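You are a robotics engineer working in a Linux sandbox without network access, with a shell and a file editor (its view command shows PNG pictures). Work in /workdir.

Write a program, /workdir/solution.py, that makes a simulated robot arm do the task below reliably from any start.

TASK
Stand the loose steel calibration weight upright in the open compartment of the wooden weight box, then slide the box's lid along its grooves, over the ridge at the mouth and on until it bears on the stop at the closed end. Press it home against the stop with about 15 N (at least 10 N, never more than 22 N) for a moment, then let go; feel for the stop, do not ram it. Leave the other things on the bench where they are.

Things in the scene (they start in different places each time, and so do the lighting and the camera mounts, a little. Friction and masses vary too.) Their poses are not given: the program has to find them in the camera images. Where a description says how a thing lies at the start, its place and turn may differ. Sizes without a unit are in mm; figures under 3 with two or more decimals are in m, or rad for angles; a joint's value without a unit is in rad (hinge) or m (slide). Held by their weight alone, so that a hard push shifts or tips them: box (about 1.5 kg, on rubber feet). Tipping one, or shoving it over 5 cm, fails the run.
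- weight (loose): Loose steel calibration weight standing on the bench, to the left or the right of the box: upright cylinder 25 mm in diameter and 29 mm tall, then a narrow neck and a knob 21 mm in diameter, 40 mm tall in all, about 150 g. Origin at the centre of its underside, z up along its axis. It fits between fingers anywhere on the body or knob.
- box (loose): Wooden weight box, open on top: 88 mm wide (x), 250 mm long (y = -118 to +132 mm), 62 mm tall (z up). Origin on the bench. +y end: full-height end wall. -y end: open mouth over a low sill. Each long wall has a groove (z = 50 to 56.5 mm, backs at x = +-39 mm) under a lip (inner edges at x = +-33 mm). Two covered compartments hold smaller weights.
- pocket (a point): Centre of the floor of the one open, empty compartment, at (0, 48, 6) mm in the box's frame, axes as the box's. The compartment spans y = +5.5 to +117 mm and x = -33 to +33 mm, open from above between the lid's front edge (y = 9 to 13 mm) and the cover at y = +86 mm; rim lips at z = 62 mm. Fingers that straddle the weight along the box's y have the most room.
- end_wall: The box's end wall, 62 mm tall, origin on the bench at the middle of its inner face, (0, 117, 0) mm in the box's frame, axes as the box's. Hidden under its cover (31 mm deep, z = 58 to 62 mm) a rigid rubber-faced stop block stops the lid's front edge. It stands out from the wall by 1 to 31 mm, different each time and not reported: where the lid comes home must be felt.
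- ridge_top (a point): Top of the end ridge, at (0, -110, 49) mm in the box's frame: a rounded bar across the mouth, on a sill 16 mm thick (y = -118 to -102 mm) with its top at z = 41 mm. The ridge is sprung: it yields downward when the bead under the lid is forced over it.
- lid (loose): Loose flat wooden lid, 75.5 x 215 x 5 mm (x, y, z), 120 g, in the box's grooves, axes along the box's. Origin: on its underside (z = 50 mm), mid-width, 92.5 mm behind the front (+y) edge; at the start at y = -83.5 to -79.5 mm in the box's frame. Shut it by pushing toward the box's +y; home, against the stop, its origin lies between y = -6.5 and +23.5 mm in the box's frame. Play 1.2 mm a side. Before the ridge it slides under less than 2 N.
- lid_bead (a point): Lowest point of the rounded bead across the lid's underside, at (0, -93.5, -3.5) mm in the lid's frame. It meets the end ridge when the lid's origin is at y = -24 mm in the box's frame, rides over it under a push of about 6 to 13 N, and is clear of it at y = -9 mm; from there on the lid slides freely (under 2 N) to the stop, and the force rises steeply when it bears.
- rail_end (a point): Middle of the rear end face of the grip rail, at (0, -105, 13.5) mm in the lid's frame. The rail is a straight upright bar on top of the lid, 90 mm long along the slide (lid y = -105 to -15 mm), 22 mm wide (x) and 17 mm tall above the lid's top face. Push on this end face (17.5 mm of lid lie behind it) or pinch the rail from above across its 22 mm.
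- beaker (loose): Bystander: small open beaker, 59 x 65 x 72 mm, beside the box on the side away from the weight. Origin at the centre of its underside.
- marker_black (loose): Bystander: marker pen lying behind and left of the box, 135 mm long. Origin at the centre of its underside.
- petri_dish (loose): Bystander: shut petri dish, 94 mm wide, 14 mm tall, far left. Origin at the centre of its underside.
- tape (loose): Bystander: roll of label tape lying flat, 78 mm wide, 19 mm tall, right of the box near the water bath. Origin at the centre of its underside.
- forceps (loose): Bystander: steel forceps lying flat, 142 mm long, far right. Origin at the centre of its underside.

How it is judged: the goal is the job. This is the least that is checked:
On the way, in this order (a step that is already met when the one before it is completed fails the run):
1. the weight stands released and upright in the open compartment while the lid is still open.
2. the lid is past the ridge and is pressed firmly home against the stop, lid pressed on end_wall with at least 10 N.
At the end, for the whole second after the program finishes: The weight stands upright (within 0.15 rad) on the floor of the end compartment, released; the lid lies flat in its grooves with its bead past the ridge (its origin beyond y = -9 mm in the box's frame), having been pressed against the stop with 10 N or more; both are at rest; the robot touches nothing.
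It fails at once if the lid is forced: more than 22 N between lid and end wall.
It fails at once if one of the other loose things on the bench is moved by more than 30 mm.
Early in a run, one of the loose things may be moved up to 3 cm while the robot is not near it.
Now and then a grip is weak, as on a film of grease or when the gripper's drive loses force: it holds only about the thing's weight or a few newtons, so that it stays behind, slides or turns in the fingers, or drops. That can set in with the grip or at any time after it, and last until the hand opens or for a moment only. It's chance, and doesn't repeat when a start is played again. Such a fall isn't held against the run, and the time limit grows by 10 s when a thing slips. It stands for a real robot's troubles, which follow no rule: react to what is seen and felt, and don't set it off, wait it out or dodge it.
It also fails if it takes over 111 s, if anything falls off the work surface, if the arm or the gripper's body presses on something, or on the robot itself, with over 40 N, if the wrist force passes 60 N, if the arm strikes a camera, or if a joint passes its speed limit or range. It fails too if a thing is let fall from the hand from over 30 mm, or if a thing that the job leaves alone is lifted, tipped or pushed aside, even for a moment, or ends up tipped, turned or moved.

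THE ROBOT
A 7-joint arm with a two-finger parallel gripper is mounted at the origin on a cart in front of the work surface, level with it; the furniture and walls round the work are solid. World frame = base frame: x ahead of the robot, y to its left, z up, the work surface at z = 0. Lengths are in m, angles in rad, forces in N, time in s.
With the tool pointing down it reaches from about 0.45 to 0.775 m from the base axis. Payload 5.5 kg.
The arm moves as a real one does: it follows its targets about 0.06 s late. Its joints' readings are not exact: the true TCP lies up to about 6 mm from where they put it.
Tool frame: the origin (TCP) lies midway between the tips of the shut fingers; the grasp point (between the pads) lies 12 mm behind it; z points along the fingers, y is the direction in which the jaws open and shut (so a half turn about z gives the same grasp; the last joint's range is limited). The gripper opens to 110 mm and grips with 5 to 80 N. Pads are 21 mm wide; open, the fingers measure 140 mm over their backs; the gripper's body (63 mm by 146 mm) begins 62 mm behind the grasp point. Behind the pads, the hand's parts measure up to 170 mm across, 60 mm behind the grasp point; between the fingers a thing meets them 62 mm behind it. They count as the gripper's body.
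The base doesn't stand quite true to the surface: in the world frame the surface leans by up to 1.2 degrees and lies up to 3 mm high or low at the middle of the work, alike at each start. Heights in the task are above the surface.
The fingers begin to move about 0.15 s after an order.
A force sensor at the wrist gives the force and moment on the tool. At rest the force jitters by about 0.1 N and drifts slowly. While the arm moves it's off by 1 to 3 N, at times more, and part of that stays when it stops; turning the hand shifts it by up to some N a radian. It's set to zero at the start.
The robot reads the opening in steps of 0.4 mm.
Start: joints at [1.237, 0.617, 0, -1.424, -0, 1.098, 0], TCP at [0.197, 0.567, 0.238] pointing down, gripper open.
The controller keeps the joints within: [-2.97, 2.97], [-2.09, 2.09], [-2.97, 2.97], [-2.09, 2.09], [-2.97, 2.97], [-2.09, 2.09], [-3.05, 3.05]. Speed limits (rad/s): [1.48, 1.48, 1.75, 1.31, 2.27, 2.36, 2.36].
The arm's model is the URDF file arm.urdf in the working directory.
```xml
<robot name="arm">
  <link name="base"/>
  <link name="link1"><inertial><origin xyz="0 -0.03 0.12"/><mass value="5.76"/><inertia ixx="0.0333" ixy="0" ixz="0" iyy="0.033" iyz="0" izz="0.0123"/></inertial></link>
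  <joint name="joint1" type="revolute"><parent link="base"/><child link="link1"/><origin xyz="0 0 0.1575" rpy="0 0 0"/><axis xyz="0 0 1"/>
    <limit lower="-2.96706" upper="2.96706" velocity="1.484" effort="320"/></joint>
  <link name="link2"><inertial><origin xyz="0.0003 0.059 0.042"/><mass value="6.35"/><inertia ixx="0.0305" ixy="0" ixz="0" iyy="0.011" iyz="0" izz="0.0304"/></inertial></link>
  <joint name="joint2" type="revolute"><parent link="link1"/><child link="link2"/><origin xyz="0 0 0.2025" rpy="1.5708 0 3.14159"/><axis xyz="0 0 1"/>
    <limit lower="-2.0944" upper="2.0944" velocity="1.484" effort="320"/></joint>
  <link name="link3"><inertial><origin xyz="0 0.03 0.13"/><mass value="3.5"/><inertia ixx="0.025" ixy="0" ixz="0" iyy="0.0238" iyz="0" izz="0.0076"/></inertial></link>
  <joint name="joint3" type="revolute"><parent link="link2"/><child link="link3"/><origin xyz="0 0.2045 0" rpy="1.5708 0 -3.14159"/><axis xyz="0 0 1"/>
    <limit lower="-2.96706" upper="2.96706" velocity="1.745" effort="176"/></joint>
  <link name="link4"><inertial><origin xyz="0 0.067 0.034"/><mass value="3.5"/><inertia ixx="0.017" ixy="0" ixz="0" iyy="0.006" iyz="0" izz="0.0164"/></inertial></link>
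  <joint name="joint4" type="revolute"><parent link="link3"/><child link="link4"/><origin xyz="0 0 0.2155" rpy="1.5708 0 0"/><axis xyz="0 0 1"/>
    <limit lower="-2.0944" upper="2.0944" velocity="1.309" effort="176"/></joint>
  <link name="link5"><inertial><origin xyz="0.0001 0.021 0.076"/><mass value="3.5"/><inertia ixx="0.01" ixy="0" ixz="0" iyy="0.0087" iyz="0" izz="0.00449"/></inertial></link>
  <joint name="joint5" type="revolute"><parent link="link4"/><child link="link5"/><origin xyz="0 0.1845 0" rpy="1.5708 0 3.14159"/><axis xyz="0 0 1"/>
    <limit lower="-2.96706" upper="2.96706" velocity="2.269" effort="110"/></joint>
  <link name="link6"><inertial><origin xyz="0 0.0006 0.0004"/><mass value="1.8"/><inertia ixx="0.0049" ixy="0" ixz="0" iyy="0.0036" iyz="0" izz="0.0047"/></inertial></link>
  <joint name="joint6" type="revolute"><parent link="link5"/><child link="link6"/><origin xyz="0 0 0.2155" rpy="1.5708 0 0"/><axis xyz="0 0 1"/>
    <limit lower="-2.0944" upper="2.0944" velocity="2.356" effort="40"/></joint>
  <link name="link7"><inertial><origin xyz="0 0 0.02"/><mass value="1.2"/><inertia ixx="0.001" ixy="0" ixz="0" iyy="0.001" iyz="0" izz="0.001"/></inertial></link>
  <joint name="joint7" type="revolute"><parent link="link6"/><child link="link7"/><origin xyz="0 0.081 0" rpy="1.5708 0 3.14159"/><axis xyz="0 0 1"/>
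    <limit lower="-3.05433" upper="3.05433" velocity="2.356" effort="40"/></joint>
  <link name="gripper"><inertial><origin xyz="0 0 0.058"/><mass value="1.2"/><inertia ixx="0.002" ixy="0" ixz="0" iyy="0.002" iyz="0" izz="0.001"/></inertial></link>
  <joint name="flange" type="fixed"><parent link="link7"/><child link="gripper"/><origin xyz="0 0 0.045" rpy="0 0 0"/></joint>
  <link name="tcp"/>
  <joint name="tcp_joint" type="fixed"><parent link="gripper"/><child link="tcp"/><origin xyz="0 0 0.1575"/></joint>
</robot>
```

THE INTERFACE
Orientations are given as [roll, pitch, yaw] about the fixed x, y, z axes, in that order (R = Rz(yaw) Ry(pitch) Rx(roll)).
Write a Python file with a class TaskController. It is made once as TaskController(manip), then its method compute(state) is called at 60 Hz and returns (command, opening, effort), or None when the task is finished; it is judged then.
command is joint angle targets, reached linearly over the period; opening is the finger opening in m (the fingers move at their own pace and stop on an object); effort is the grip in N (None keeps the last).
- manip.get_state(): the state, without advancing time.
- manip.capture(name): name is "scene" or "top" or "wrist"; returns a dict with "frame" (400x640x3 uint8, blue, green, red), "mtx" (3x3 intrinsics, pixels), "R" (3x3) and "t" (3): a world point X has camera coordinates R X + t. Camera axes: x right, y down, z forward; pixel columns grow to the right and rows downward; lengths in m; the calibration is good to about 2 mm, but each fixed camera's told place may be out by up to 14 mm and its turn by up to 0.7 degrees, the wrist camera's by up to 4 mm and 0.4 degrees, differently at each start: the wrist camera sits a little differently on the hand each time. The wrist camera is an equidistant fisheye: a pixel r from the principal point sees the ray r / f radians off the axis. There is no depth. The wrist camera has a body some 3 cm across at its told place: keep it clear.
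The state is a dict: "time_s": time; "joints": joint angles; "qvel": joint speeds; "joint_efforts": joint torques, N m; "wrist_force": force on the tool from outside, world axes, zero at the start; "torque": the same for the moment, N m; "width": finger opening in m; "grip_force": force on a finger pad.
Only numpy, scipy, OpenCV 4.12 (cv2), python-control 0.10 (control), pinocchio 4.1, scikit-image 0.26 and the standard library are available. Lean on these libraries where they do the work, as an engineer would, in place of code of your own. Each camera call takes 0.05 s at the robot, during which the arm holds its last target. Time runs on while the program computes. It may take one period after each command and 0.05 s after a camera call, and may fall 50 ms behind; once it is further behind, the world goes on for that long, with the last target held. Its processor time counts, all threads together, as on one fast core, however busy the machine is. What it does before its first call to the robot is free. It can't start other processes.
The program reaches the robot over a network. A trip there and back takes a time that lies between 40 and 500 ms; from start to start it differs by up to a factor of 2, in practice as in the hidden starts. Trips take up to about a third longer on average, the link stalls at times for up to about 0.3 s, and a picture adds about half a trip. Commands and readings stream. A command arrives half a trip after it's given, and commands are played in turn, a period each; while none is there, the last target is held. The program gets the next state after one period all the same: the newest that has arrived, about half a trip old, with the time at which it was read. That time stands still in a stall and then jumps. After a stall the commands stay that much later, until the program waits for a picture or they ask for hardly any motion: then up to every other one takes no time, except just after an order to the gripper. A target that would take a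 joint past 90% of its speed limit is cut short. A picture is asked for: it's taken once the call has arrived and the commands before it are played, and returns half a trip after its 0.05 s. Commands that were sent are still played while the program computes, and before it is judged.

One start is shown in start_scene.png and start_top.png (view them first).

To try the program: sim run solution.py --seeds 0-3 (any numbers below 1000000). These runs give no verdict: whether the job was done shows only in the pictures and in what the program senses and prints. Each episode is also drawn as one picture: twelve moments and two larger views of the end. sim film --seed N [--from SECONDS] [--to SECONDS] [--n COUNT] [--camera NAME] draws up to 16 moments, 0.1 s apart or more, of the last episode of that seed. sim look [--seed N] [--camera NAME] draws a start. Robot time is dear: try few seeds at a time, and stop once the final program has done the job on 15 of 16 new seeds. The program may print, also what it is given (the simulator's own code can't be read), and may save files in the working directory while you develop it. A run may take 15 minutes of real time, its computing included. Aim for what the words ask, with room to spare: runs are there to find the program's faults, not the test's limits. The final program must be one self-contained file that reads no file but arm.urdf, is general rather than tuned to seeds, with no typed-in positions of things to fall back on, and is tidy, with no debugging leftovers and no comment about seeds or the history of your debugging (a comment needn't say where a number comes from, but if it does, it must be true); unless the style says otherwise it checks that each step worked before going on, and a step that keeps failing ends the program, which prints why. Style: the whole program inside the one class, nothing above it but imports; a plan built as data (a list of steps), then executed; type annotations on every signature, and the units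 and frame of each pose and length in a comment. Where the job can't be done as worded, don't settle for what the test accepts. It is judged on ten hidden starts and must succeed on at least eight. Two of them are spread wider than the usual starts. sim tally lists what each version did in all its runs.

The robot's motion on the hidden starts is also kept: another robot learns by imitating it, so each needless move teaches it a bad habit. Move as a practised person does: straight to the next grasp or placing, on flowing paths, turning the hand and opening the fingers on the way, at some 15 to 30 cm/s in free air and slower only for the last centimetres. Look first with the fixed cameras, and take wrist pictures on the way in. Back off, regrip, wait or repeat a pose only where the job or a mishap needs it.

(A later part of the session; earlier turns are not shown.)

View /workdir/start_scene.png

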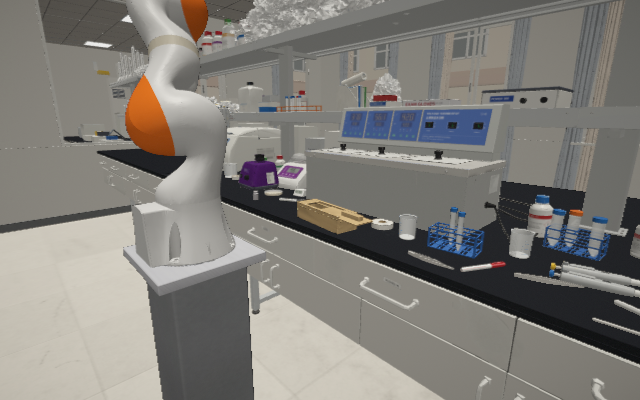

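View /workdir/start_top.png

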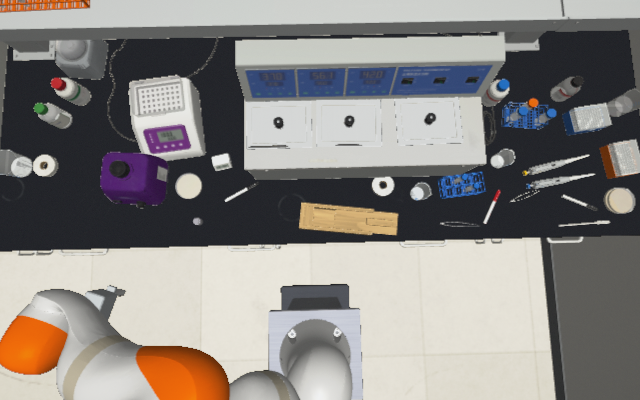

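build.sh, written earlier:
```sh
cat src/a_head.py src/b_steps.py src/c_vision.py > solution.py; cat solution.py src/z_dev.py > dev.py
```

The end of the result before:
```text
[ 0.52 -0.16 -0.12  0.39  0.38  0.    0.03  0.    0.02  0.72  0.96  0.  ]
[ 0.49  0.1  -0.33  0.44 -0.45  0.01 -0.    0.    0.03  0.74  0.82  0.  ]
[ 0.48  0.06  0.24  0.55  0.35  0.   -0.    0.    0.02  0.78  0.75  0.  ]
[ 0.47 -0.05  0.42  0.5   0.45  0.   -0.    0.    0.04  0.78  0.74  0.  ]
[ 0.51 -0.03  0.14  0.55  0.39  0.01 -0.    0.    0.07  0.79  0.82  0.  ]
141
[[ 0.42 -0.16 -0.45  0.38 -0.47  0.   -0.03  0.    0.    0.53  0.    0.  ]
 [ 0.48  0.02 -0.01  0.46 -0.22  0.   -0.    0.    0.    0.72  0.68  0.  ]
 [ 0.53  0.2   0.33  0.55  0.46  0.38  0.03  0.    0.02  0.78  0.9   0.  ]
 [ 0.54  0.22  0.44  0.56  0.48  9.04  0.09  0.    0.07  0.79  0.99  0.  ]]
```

```bash
cd /workdir && sh build.sh && wc -l solution.py && sim run solution.py --seeds 1000-1003
```

```bash
cd /workdir && sed -n 1,420p solution.py
```

```text
1072 solution.py
seed 1000: ran (20.59 s, 0.45 s of it while the program computed)
  peaks (forces smoothed over 0.04 s; joint_speed as a share of its limit): {'wrist_N': 14.96, 'joint_speed': 0.71}
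  printed:
    The weight stands in the compartment.
    The lid is home at y = 8 mm in the box's frame, pressed with 14.4 N.
seed 1001: ran (26.92 s, 0.45 s of it while the program computed)
  peaks (forces smoothed over 0.04 s; joint_speed as a share of its limit): {'wrist_N': 14.29, 'joint_speed': 0.72}
  printed:
    The weight stands in the compartment.
    The lid is home at y = 20 mm in the box's frame, pressed with 14.4 N.
seed 1002: ran (19.29 s, 0.43 s of it while the program computed)
  peaks (forces smoothed over 0.04 s; joint_speed as a share of its limit): {'wrist_N': 14.59, 'joint_speed': 0.73}
  printed:
    The weight stands in the compartment.
    The lid is home at y = -0 mm in the box's frame, pressed with 14.8 N.
seed 1003: ran (22.92 s, 0.47 s of it while the program computed)
  peaks (forces smoothed over 0.04 s; joint_speed as a share of its limit): {'wrist_N': 14.37, 'joint_speed': 0.64}
  printed:
    The weight stands in the compartment.
    The lid is home at y = -4 mm in the box's frame, pressed with 14.4 N.
seed 1000 drawn, picture: /workdir/pics/film_30_1000.png
seed 1001 drawn, picture: /workdir/pics/film_30_1001.png
seed 1002 drawn, picture: /workdir/pics/film_30_1002.png
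seed 1003 drawn, picture: /workdir/pics/film_30_1003.png
4 run
```

```text
import itertools
from operator import itemgetter
from typing import Any, Callable, Generator

import cv2
import numpy as np
import pinocchio as pin
from scipy import linalg, ndimage, optimize
from skimage import feature, measure


class TaskController:
    """Stands the calibration weight in the weight box, slides the lid shut and presses it home.

    A hand pose is [x, y, z, yaw, lean]: the TCP in m in the world frame; the heading of the tool's x axis in rad,
    not wrapped; and the lean in rad of the hand about the jaws' axis, positive towards its camera. The hand works
    with its camera on the robot's side, away from the apparatus that stands behind the box.
    """

    Step = Generator[None, None, str | None]  # yields once a period; returns what went wrong, or None
    Leg = tuple[np.ndarray, float]  # a hand pose and the speed towards it, m/s

    RATE = 60  # Hz
    TRIES = 4  # failures of one step that end the program

    # The box: (min, max) along x, y and z in m in the box's frame; for lid and rail, y is from the lid's origin.
    CASE = ((-0.044, 0.044), (-0.118, 0.132), (0.0, 0.062))
    LID = ((-0.03775, 0.03775), (-0.1225, 0.0925), (0.050, 0.055))
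    RAIL = ((-0.011, 0.011), (-0.105, -0.015), (0.055, 0.072))
    POCKET = ((-0.033, 0.033), (0.0055, 0.086), (0.006, 0.062))  # the part of the compartment not under the cover
    # Places of the lid's origin, m along the box's y.
    LID_OPEN, RIDGE_START, RIDGE_END, FARTHEST_HOME = -0.0815, -0.024, -0.009, 0.0235

    # The weight's two cylinders: radius and (bottom, top) in m, in its own frame.
    BODY, KNOB = (0.0125, (0.0, 0.029)), (0.0105, (0.033, 0.040))
    WEIGHT_HEIGHT = 0.040  # m

    # The hand and arm, lengths in m.
    FINGER_THICKNESS, FINGER_WIDTH, PAD_THICKNESS = 0.015, 0.021, 0.003
    WRIST_HEIGHT = 0.2835  # from the TCP back to the centre of the wrist
    WRIST_REACH = (0.42, 0.76)  # distances from the base axis to the wrist that keep the elbow well in range
    LOOK_OPENING, GRASP_OPENING, RELEASE_OPENING = 0.080, 0.038, 0.033
    GRIP, LIGHT_GRIP = 16.0, 5.0  # N

    # Heights of the TCP, m above the surface.
    LOOK_HEIGHT, CARRY_HEIGHT, CLEAR_HEIGHT, PUSH_HEIGHT, GRASP_HEIGHT = 0.125, 0.112, 0.092, 0.061, 0.009

    FAST, NEAR, SLOW = 0.28, 0.14, 0.05  # m/s: in free air, near things, for the last centimetre
    LEAN_SPEED = 0.9  # rad/s
    JOINT_SHARE = 0.72  # of the joints' speed limits
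    PRESS = 15.0  # N
    PRESS_STIFFNESS = 11e3  # N/m, of arm, lid and stop together
    PRESS_LEAD, LANDING_LEAD = 0.00125, 0.0006  # m, how far the target may run ahead when feeling for stop or floor
    CELL = 0.0025  # m, side of a cell of the bench map
    NO_ROOM = 60.0  # the cost from which a hand pose counts as a collision
    PATCH = 0.07  # m, side of a square of bench searched at a time in a wrist picture
    UP = np.array([0.0, 0.0, 1.0])

    def __init__(self, manip: Any) -> None:
        self.manip = manip
        self.model = pin.buildModelFromUrdf("arm.urdf")
        self.data = self.model.createData()
        self.tcp = self.model.getFrameId("tcp")
        # Centres of the map's cells, m in the world frame: the strip of bench the arm can work on.
        self.cells = np.stack(np.meshgrid(np.arange(0.32, 0.68, self.CELL), np.arange(-0.62, 0.62, self.CELL),
                                          indexing="ij"), axis=-1)
        self.gaps: dict[str, np.ndarray] = {}  # per cell, m to the nearest of a kind of obstacle; negative inside
        self.map_shift = np.zeros(2)  # m, world: where the wrist camera saw the weight, less where the map has it
        self.eye_shift: np.ndarray | None = None  # m, tool frame: true less told place of the wrist camera
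        self.box = np.eye(4)  # pose of the box in the world frame, m
        self.lid_y = self.LID_OPEN  # the lid's origin, m along the box's y
        self.lid_moved = False  # whether the hand has shifted the lid, which makes lid_y less certain
        self.foot = np.zeros(3)  # m, world frame: the point under the weight, seen or expected
        self.axis: np.ndarray | None = None  # the weight's axis in world axes; None while it has not been sighted
        self.side = 0.0  # sign of the box's y on the side where the weight was first sighted; 0 until then
        self.ruled_out: list[np.ndarray] = []  # m, world frame: places where the weight was looked for in vain
        self.dropped = False  # whether the weight may have fallen, and so may lie or be on the box
        self.holding = False
        self.turn = 0.0  # rad, 0 or a full turn: which way round the wrist brings its camera to the robot's side
        self.rest_force = np.zeros(3)  # N, world axes: the sensor's reading with the hand touching nothing
        self.state = manip.get_state()
        self.q = np.array(self.state["joints"])  # joint targets, rad
        tool = self._tool(self.q)
        self.pose = np.r_[tool[:3, 3], np.arctan2(tool[1, 0], tool[0, 0]) % (2 * np.pi), 0.0]  # the target hand pose
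        self.home = self.pose  # from here the arm hides nothing from the top camera
        self.opening, self.grip = self.LOOK_OPENING, self.GRIP  # m, N

        def always() -> bool:
            return True

        def empty_handed() -> bool:
            return not self.holding

        def holding() -> bool:
            return self.holding

        def loose() -> bool:
            return not self.holding and not self._weight_is_placed()

        def lid_in_way() -> bool:
            return self.holding and self._lid_covers_pocket()

        self.plan = [  # name, action, whether it is needed, the step to go back to if it fails
            ("survey the bench", self._survey, always, "survey the bench"),
            ("sight the weight", self._sight_weight, empty_handed, "survey the bench"),
            ("uncover the weight", self._uncover_weight, self._lid_hides_weight, "survey the bench"),
            ("right the weight", self._right_weight, self._weight_is_toppled, "sight the weight"),
            ("grasp the weight", self._grasp_weight, loose, "sight the weight"),
            ("reopen the lid", self._reopen_lid, lid_in_way, "sight the weight"),
            ("carry the weight", self._carry_weight, holding, "sight the weight"),
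            ("stand the weight", self._stand_weight, holding, "sight the weight"),
            ("slide the lid", self._slide_lid, always, "slide the lid"),
            ("press the lid home", self._press_lid, always, "slide the lid"),
            ("withdraw", self._withdraw, always, "withdraw"),
        ]
        self.run = self._execute()

    def compute(self, state: dict) -> tuple[np.ndarray, float, float] | None:
        self.state = state
        if self.holding and not self._hand_is_empty():
            self.foot = self._on_box(*self._in_box(self._tool(state["joints"])[:3, 3])[:2], 0)
        try:
            next(self.run)
        except StopIteration:
            return None
        return self.q, self.opening, self.grip

    def _execute(self) -> Step:
        """Works through the plan, going back when a step fails and giving up when one keeps failing."""
        names = [step[0] for step in self.plan]
        failures = dict.fromkeys(names, 0)
        index = 0
        while index < len(self.plan):
            name, action, needed, back_to = self.plan[index]
            try:
                fault = (yield from action()) if needed() else None
            except RuntimeError as refusal:  # a move that the arm cannot make
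                fault = str(refusal)
            if fault is None:
                index += 1
                continue
            failures[name] += 1
            print(f"Could not {name}: {fault}.")
            if failures[name] == self.TRIES:
                print(f"Giving up: that step has failed {self.TRIES} times.")
                return fault
            index = names.index(back_to)
        return None

    # ------------------------------------------------------------------ the steps

    def _survey(self) -> Step:
        """Finds the box, the weight and the obstacles from above."""
        if not np.array_equal(self.pose, self.home):
            yield from self._move(*self._rise(self.LOOK_HEIGHT), (self.home, self.FAST))
        shot = self._shoot("top")
        if not self._find_box(shot):
            return "the top camera shows no box"
        discs = self._find_discs(shot) if self.gaps else self._map_bench(shot)
        discs = [disc for disc in discs if all(np.linalg.norm(disc - place) > 0.02 for place in self.ruled_out)]
        hidden = self._pocket() if self.dropped else self._on_box(0, self.LID_OPEN + self.RAIL[1][0], 0)
        self.foot = discs[0] if discs else hidden
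        sites = (self.foot, self._pocket(), self._on_box(0, self.lid_y + self.LID[1][0], 0))
        short, long = (np.sum(self._overturn(np.array(sites), turn + self._box_yaw()) ** 2) for turn in (2 * np.pi, 0))
        self.turn = 2 * np.pi if short < long + 0.06 else 0.0  # the way round that swings the elbow out least
        return None

    def _sight_weight(self) -> Step:
        """Hovers where the weight is expected and finds it in a wrist picture."""
        expected, self.axis = self.foot, None
        pose, _ = self._grasp_pose(expected)
        pose[:3] += (-0.015, 0, self.LOOK_HEIGHT - self.GRASP_HEIGHT)  # m, world: a little short of the apparatus
        legs = self._rise(self.CLEAR_HEIGHT)
        yield from self._move(*legs, (pose, self.FAST), opening=self.LOOK_OPENING, after=len(legs))
        shot = self._shoot("wrist")
        if self._box_gap(expected[:2]) < (0.2 if self.dropped else 0.09):
            self._fit_box(shot, keep_level=self.dropped)
        steps = (-1, 0, 1) if self.dropped else (-0.5, 0.5)
        feet = [expected + self.PATCH * np.array([x, y, 0]) for x, y in itertools.product(steps, steps)]
        if self.dropped:
            feet += [foot + self.UP * self.LID[2][1] for foot in feet if self._box_gap(foot[:2]) < self.PATCH / 2]
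        if self._spot_weight(shot, feet, self.dropped) and self.dropped:
            shot = yield from self._await_rest()
        if self.axis is not None:
            self._map_neighbours(shot)
            if not self.side:
                self._learn_from_first_sighting(expected)
        elif not self._lid_hides_weight():
            self.ruled_out.append(expected)
            return "it is not where it was expected"
        return None

    def _uncover_weight(self) -> Step:
        """Slides the lid up to the ridge, off a weight that stands under or hard by its overhang."""
        target = self.RIDGE_START - 0.004  # the lid's origin, m along the box's y
        yield from self._move(*self._legs_to_rail(), (self._push_pose(target), self.NEAR / 2),
                              (self._push_pose(target - 0.005), self.SLOW), opening=0.0)
        self.lid_y, self.lid_moved = target, True
        return (yield from self._sight_weight())

    def _right_weight(self) -> Step:
        """Takes a toppled weight to a clear spot and stands it up there in quarter turns.

        For each quarter turn the hand grips it leaning one way and sets it down leaning the other.
        """
        hold = 0.014  # m from the weight's underside to the fingertips, along its axis
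        # Heights of the TCP in m above the surface: tips for carrying, heights before and after each quarter turn.
        if self.axis[2]:  # upside down
            tips, heights = 0.014, (self.WEIGHT_HEIGHT - hold, self.BODY[0], hold)
            pose, cost = self._grasp_pose(self.foot + self.UP * (tips - self.GRASP_HEIGHT))
            lean = np.pi / 4
        else:
            tips, heights = 0.008, (self.BODY[0], hold)
            heading = np.arctan2(self.axis[1], self.axis[0])
            turns = (heading - self._box_yaw() + np.pi / 2) % np.pi - np.pi / 2 + np.pi * np.arange(-1, 2)
            place = self.foot + self.axis * (hold - self.WEIGHT_HEIGHT / 2) + self.UP * tips
            poses, costs = self._postures(place, turns, 0.0)
            pose, cost = poses[costs.argmin()], costs.min()
            lean = -np.pi / 4 * np.sign(np.cos(pose[3] - heading))  # first towards the knob
        spot = self._clear_spot()
        if spot is None or cost > self.NO_ROOM or self._blocked(pose, self.RELEASE_OPENING, 0.0):
            return "the hand has no room for it"

        def at_spot(height: float, angle: float) -> np.ndarray:
            return spot + (0, 0, height, 0, angle)

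        self.opening = self.RELEASE_OPENING if self._blocked(pose, self.GRASP_OPENING, 0.002) else self.GRASP_OPENING
        fault = (yield from self._grip_at(pose, *self._legs_down_to(pose))) or (yield from self._set_down(
            at_spot(tips + 0.005, pose[4]), *self._rise(self.CARRY_HEIGHT),
            (at_spot(self.CARRY_HEIGHT, pose[4]), self.FAST)))
        spot[2] = self.pose[2] - tips + 0.0005  # the bench as felt
        for before, after in itertools.pairwise(heights):
            clear = (self._raised(self.pose, 0.01), self.SLOW)
            fault = fault or (yield from self._grip_at(at_spot(before, lean), clear))
            fault = fault or (yield from self._set_down(at_spot(after, -lean), (at_spot(0.04, lean), self.NEAR),
                                                        (at_spot(0.04, -lean), self.NEAR)))
        yield from self._move((self._raised(self.pose, 0.04), self.NEAR))
        fault = fault or (yield from self._sight_weight())
        return fault or ("it is still not upright" if self._weight_is_toppled() else None)

    def _grasp_weight(self) -> Step:
        """Comes down round the weight and grips its body."""
        pose, cost = self._grasp_pose(self.foot)
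        if cost > self.NO_ROOM:
            return "the hand has no room round it"
        self.opening = self.GRASP_OPENING
        return (yield from self._grip_at(pose, *self._legs_down_to(pose)))

    def _reopen_lid(self) -> Step:
        """With the weight in hand, pushes the lid back by the front of its rail."""
        # Height, start and end of the TCP's stroke, m in the box's frame.
        height = self.PUSH_HEIGHT + self.GRASP_HEIGHT
        start = self.lid_y + self.RAIL[1][1] + self.BODY[0] + self.FINGER_THICKNESS + 0.008
        end = self.LID_OPEN + self.RAIL[1][1] + self.BODY[0] + 0.001
        poses = [np.r_[self._on_box(0, y, z), self.turn + self._box_yaw(), self.pose[4]]
                 for y, z in ((start, self.CARRY_HEIGHT), (start, height), (end, height))]
        yield from self._move(*self._rise(self.CARRY_HEIGHT), (poses[0], self.FAST), (poses[1], self.NEAR),
                              (poses[2], self.NEAR / 2), until=self._hand_is_empty)
        _, y, z = self._in_box(self.pose[:3])
        if z < height + 0.005:
            self.lid_y = min(self.LID_OPEN + y - end, self.lid_y)
        return self._check_hold()

    def _carry_weight(self) -> Step:
        """Lifts the weight and brings it over the open compartment."""
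        pose = self._raised(self._stand_pose(), self.CARRY_HEIGHT - self.GRASP_HEIGHT - self.POCKET[2][0])
        yield from self._move(*self._rise(self.CARRY_HEIGHT), (pose, self.FAST), until=self._hand_is_empty)
        return self._check_hold()

    def _stand_weight(self) -> Step:
        """Lowers the weight until it meets the compartment's floor, lets go, and looks at it on the way out."""
        shot = self._shoot("wrist")
        if self._hand_is_empty():
            return self._check_hold()
        if not self._fit_box(shot):
            return "the box is not where it was expected"
        if self._lid_covers_pocket():
            return "the lid is in the way"
        sag = self._sag(shot)
        if self.state["width"] < self.BODY[0] + self.KNOB[0]:  # it hangs by its knob
            sag = max(sag, self.KNOB[1][0] - self.GRASP_HEIGHT)
        pose = self._raised(self._stand_pose(), sag if sag < 0.004 else sag + 0.008)  # a slid weight is felt down
        fault = yield from self._set_down(pose, (self._raised(pose, 0.075 - sag), self.NEAR))
        if fault:
            return fault
        view = np.r_[self._on_box(0, 0, self.CLEAR_HEIGHT + 0.008), self.pose[3:]]  # a hand pose on the way to the rail
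        yield from self._move(*self._rise(self.CLEAR_HEIGHT), (view, self.FAST), opening=0.0, after=1)
        shot = self._shoot("wrist")
        self._fit_box(shot)
        if not (self._spot_weight(shot, [self._pocket()], True) and self._weight_is_placed()):
            self.dropped = True
            return "it is not seen standing in the compartment"
        print("The weight stands in the compartment.")
        return None

    def _slide_lid(self) -> Step:
        """Pushes the rail's end with the shut fingers until the bead is over the ridge."""
        self.grip, legs = self.GRIP, self._legs_to_rail()
        if self.lid_y < self.RIDGE_START - 0.008:
            legs.append((self._push_pose(self.RIDGE_START - 0.004), self.NEAR / 1.5))
        if self.lid_y < self.RIDGE_END - 0.004:
            legs.append((self._push_pose(self.RIDGE_END - 0.001), self.SLOW / 2))

        def jammed() -> bool:
            low = self._in_box(self._tool(self.state["joints"])[:3, 3])[2] < self.RAIL[2][1]
            return low and self._force(self.box[:3, 1]) > 24

        yield from self._move(*legs, opening=0.0, until=jammed)
        if jammed():
            return (yield from self._recheck_lid("it jams"))
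        return None

    def _press_lid(self) -> Step:
        """Feels for the stop and holds the lid against it.

        Readings come late, so until the stop is felt the target may lead the last reading only by as much as
        the arm's give turns into a safe force. From the first touch on, the force is trimmed slowly.
        """
        along = self.box[:3, 1]
        origin = self._push_pose(0.0)[:3]  # m, world: the TCP when the lid's origin is at y = 0 in the box's frame
        touching, held, clock = 0.0, 0.0, self.state["time_s"]  # s
        for _ in range(25 * self.RATE):
            lid_y = (self._tool(self.state["joints"])[:3, 3] - origin) @ along
            force = self._force(along)
            fresh, clock = self.state["time_s"] > clock, self.state["time_s"]
            touching = touching + 1 / self.RATE if force > 4 and lid_y > self.RIDGE_END - 0.002 else 0.0
            held = held + fresh / self.RATE if touching and abs(force - self.PRESS) < 2 else 0.0
            if held > 0.7:
                print(f"The lid is home at y = {lid_y * 1e3:.0f} mm in the box's frame, pressed with {force:.1f} N.")
                return None
            if lid_y > self.FARTHEST_HOME + 0.008:
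                return (yield from self._recheck_lid("no stop is felt"))
            if not touching:
                speed = self._creep_speed((self.pose[:3] - origin) @ along - lid_y, self.PRESS_LEAD)
            elif fresh and (touching > 0.4 or force > self.PRESS):
                speed = (self.PRESS - force) / self.PRESS_STIFFNESS / 0.7
            else:
                speed = 0.0
            yield from self._go(self.pose + np.r_[along * speed / self.RATE, 0, 0])
        return (yield from self._recheck_lid("the force does not settle"))

    def _withdraw(self) -> Step:
        """Backs off the rail and lifts the hand clear."""
        def free() -> bool:
            return bool(np.linalg.norm(self.state["wrist_force"] - self.rest_force) < 5)

        back = self.pose - np.r_[0.012 * self.box[:3, 1], 0, 0]
        yield from self._move((self._raised(back, 0.003), self.SLOW), (self._raised(back, 0.06), self.NEAR))
        yield from self._wait(1.0, free)
        return None if free() else "the hand still touches something"

    def _recheck_lid(self, fault: str) -> Step:
        """After a failed push, backs off and measures box and lid afresh; passes the fault on."""
        pushed_to = self._in_box(self.pose[:3])[1] + self.FINGER_THICKNESS - self.RAIL[1][0]
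        self.lid_y = np.clip(pushed_to, self.lid_y, self.FARTHEST_HOME)
        yield from self._withdraw()
        self.lid_moved = True
        self._fit_box(self._shoot("wrist"))
        return fault

    def _grip_at(self, pose: np.ndarray, *approach: Leg) -> Step:
        """Moves to a hand pose and grips the weight's body there; grips anew if the grip is felt to be weak."""
        def firm() -> bool:
            return self.state["grip_force"] > self.GRIP / 2

        def shut() -> bool:
            return firm() or self._hand_is_empty()

        yield from self._move(*approach, (pose, self.SLOW))
        for _ in range(2):
            self.opening, self.grip = 0.0, self.GRIP
            yield from self._wait(1.2, shut)
            self.holding = firm() and abs(self.state["width"] - 2 * self.BODY[0]) < 0.002
            if self.holding:
                return None
            missed = self._hand_is_empty()
            yield from self._let_go()
            if missed:
                break
        self.dropped = True
        return "the fingers did not close firmly on its body"

    def _set_down(self, pose: np.ndarray, *approach: Leg) -> Step:
        """Lowers the held weight to the hand pose at which it should land, feels on down until it has, and lets go.

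        The grip is eased for the last centimetre, so that the pads give way if the weight lands early.
        """
        width = self.state["width"]

        def slipped() -> bool:
            return self.state["width"] < width - 0.002 or self._hand_is_empty()

        yield from self._move(*approach, (self._raised(pose, 0.014), self.NEAR), (self._raised(pose, 0.003), self.SLOW),
                              (self._raised(pose, -0.0015), self.SLOW / 3),
                              grip=self.LIGHT_GRIP, after=len(approach) + 1, until=slipped)
        for _ in range(15 * self.RATE):
            height = self._tool(self.state["joints"])[2, 3]
            if slipped():
                self.grip = self.GRIP
                yield from self._wait(0.3, self._hand_is_empty)
                return self._check_hold() or "it slid in the fingers"
            if self._force(-self.UP) > 3.5 and height < self.pose[2] + 0.003:
                return (yield from self._let_go())
            if height < pose[2] - 0.02:
                break
            speed = self._creep_speed(height - self.pose[2], self.LANDING_LEAD)
            yield from self._go(self._raised(self.pose, -speed / self.RATE))
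        return "nothing is felt under it"

    @staticmethod
    def _creep_speed(ahead: float, lead: float) -> float:
        """Speed (m/s) for a target that is ahead (m) of the last reading and may be no more than lead (m) ahead."""
        return float(np.clip((lead - ahead) / 0.05, 0, 0.008))

    def _let_go(self) -> Step:
        """Opens the fingers a little and waits until they are off the weight."""
        def apart() -> bool:
            return self.state["width"] > self.RELEASE_OPENING - 0.005

        self.opening, self.holding = self.RELEASE_OPENING, False
```

View /workdir/pics/film_30_1000.png

View /workdir/pics/film_30_1001.png

View /workdir/pics/film_30_1002.png

View /workdir/pics/film_30_1003.png

```bash
cd /workdir && sed -n 420,760p solution.py
```

```bash
cd /workdir && sed -n 760,1080p solution.py
```

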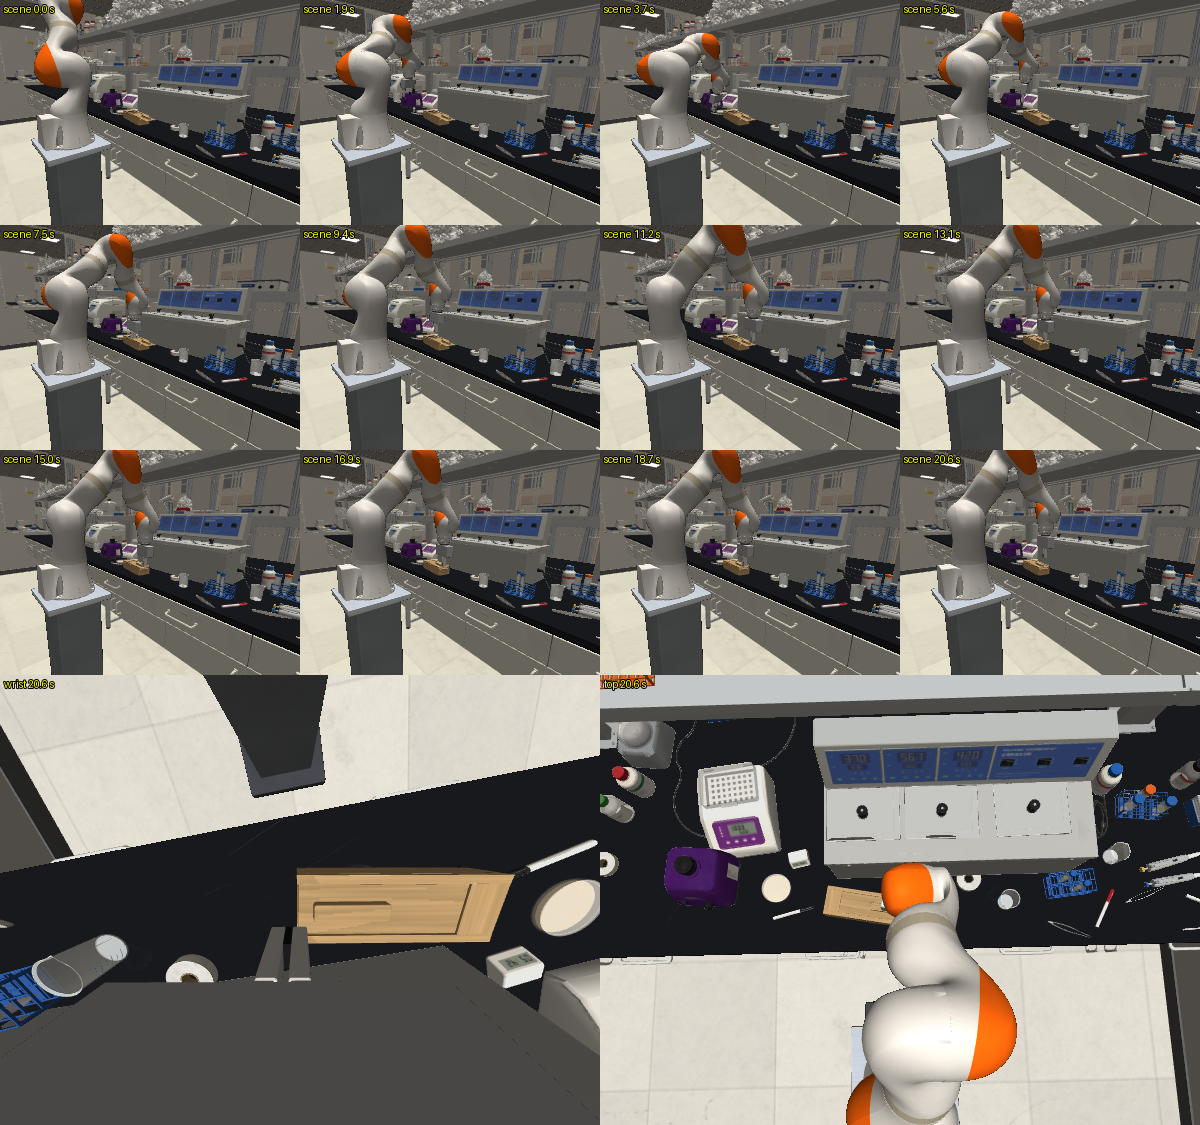

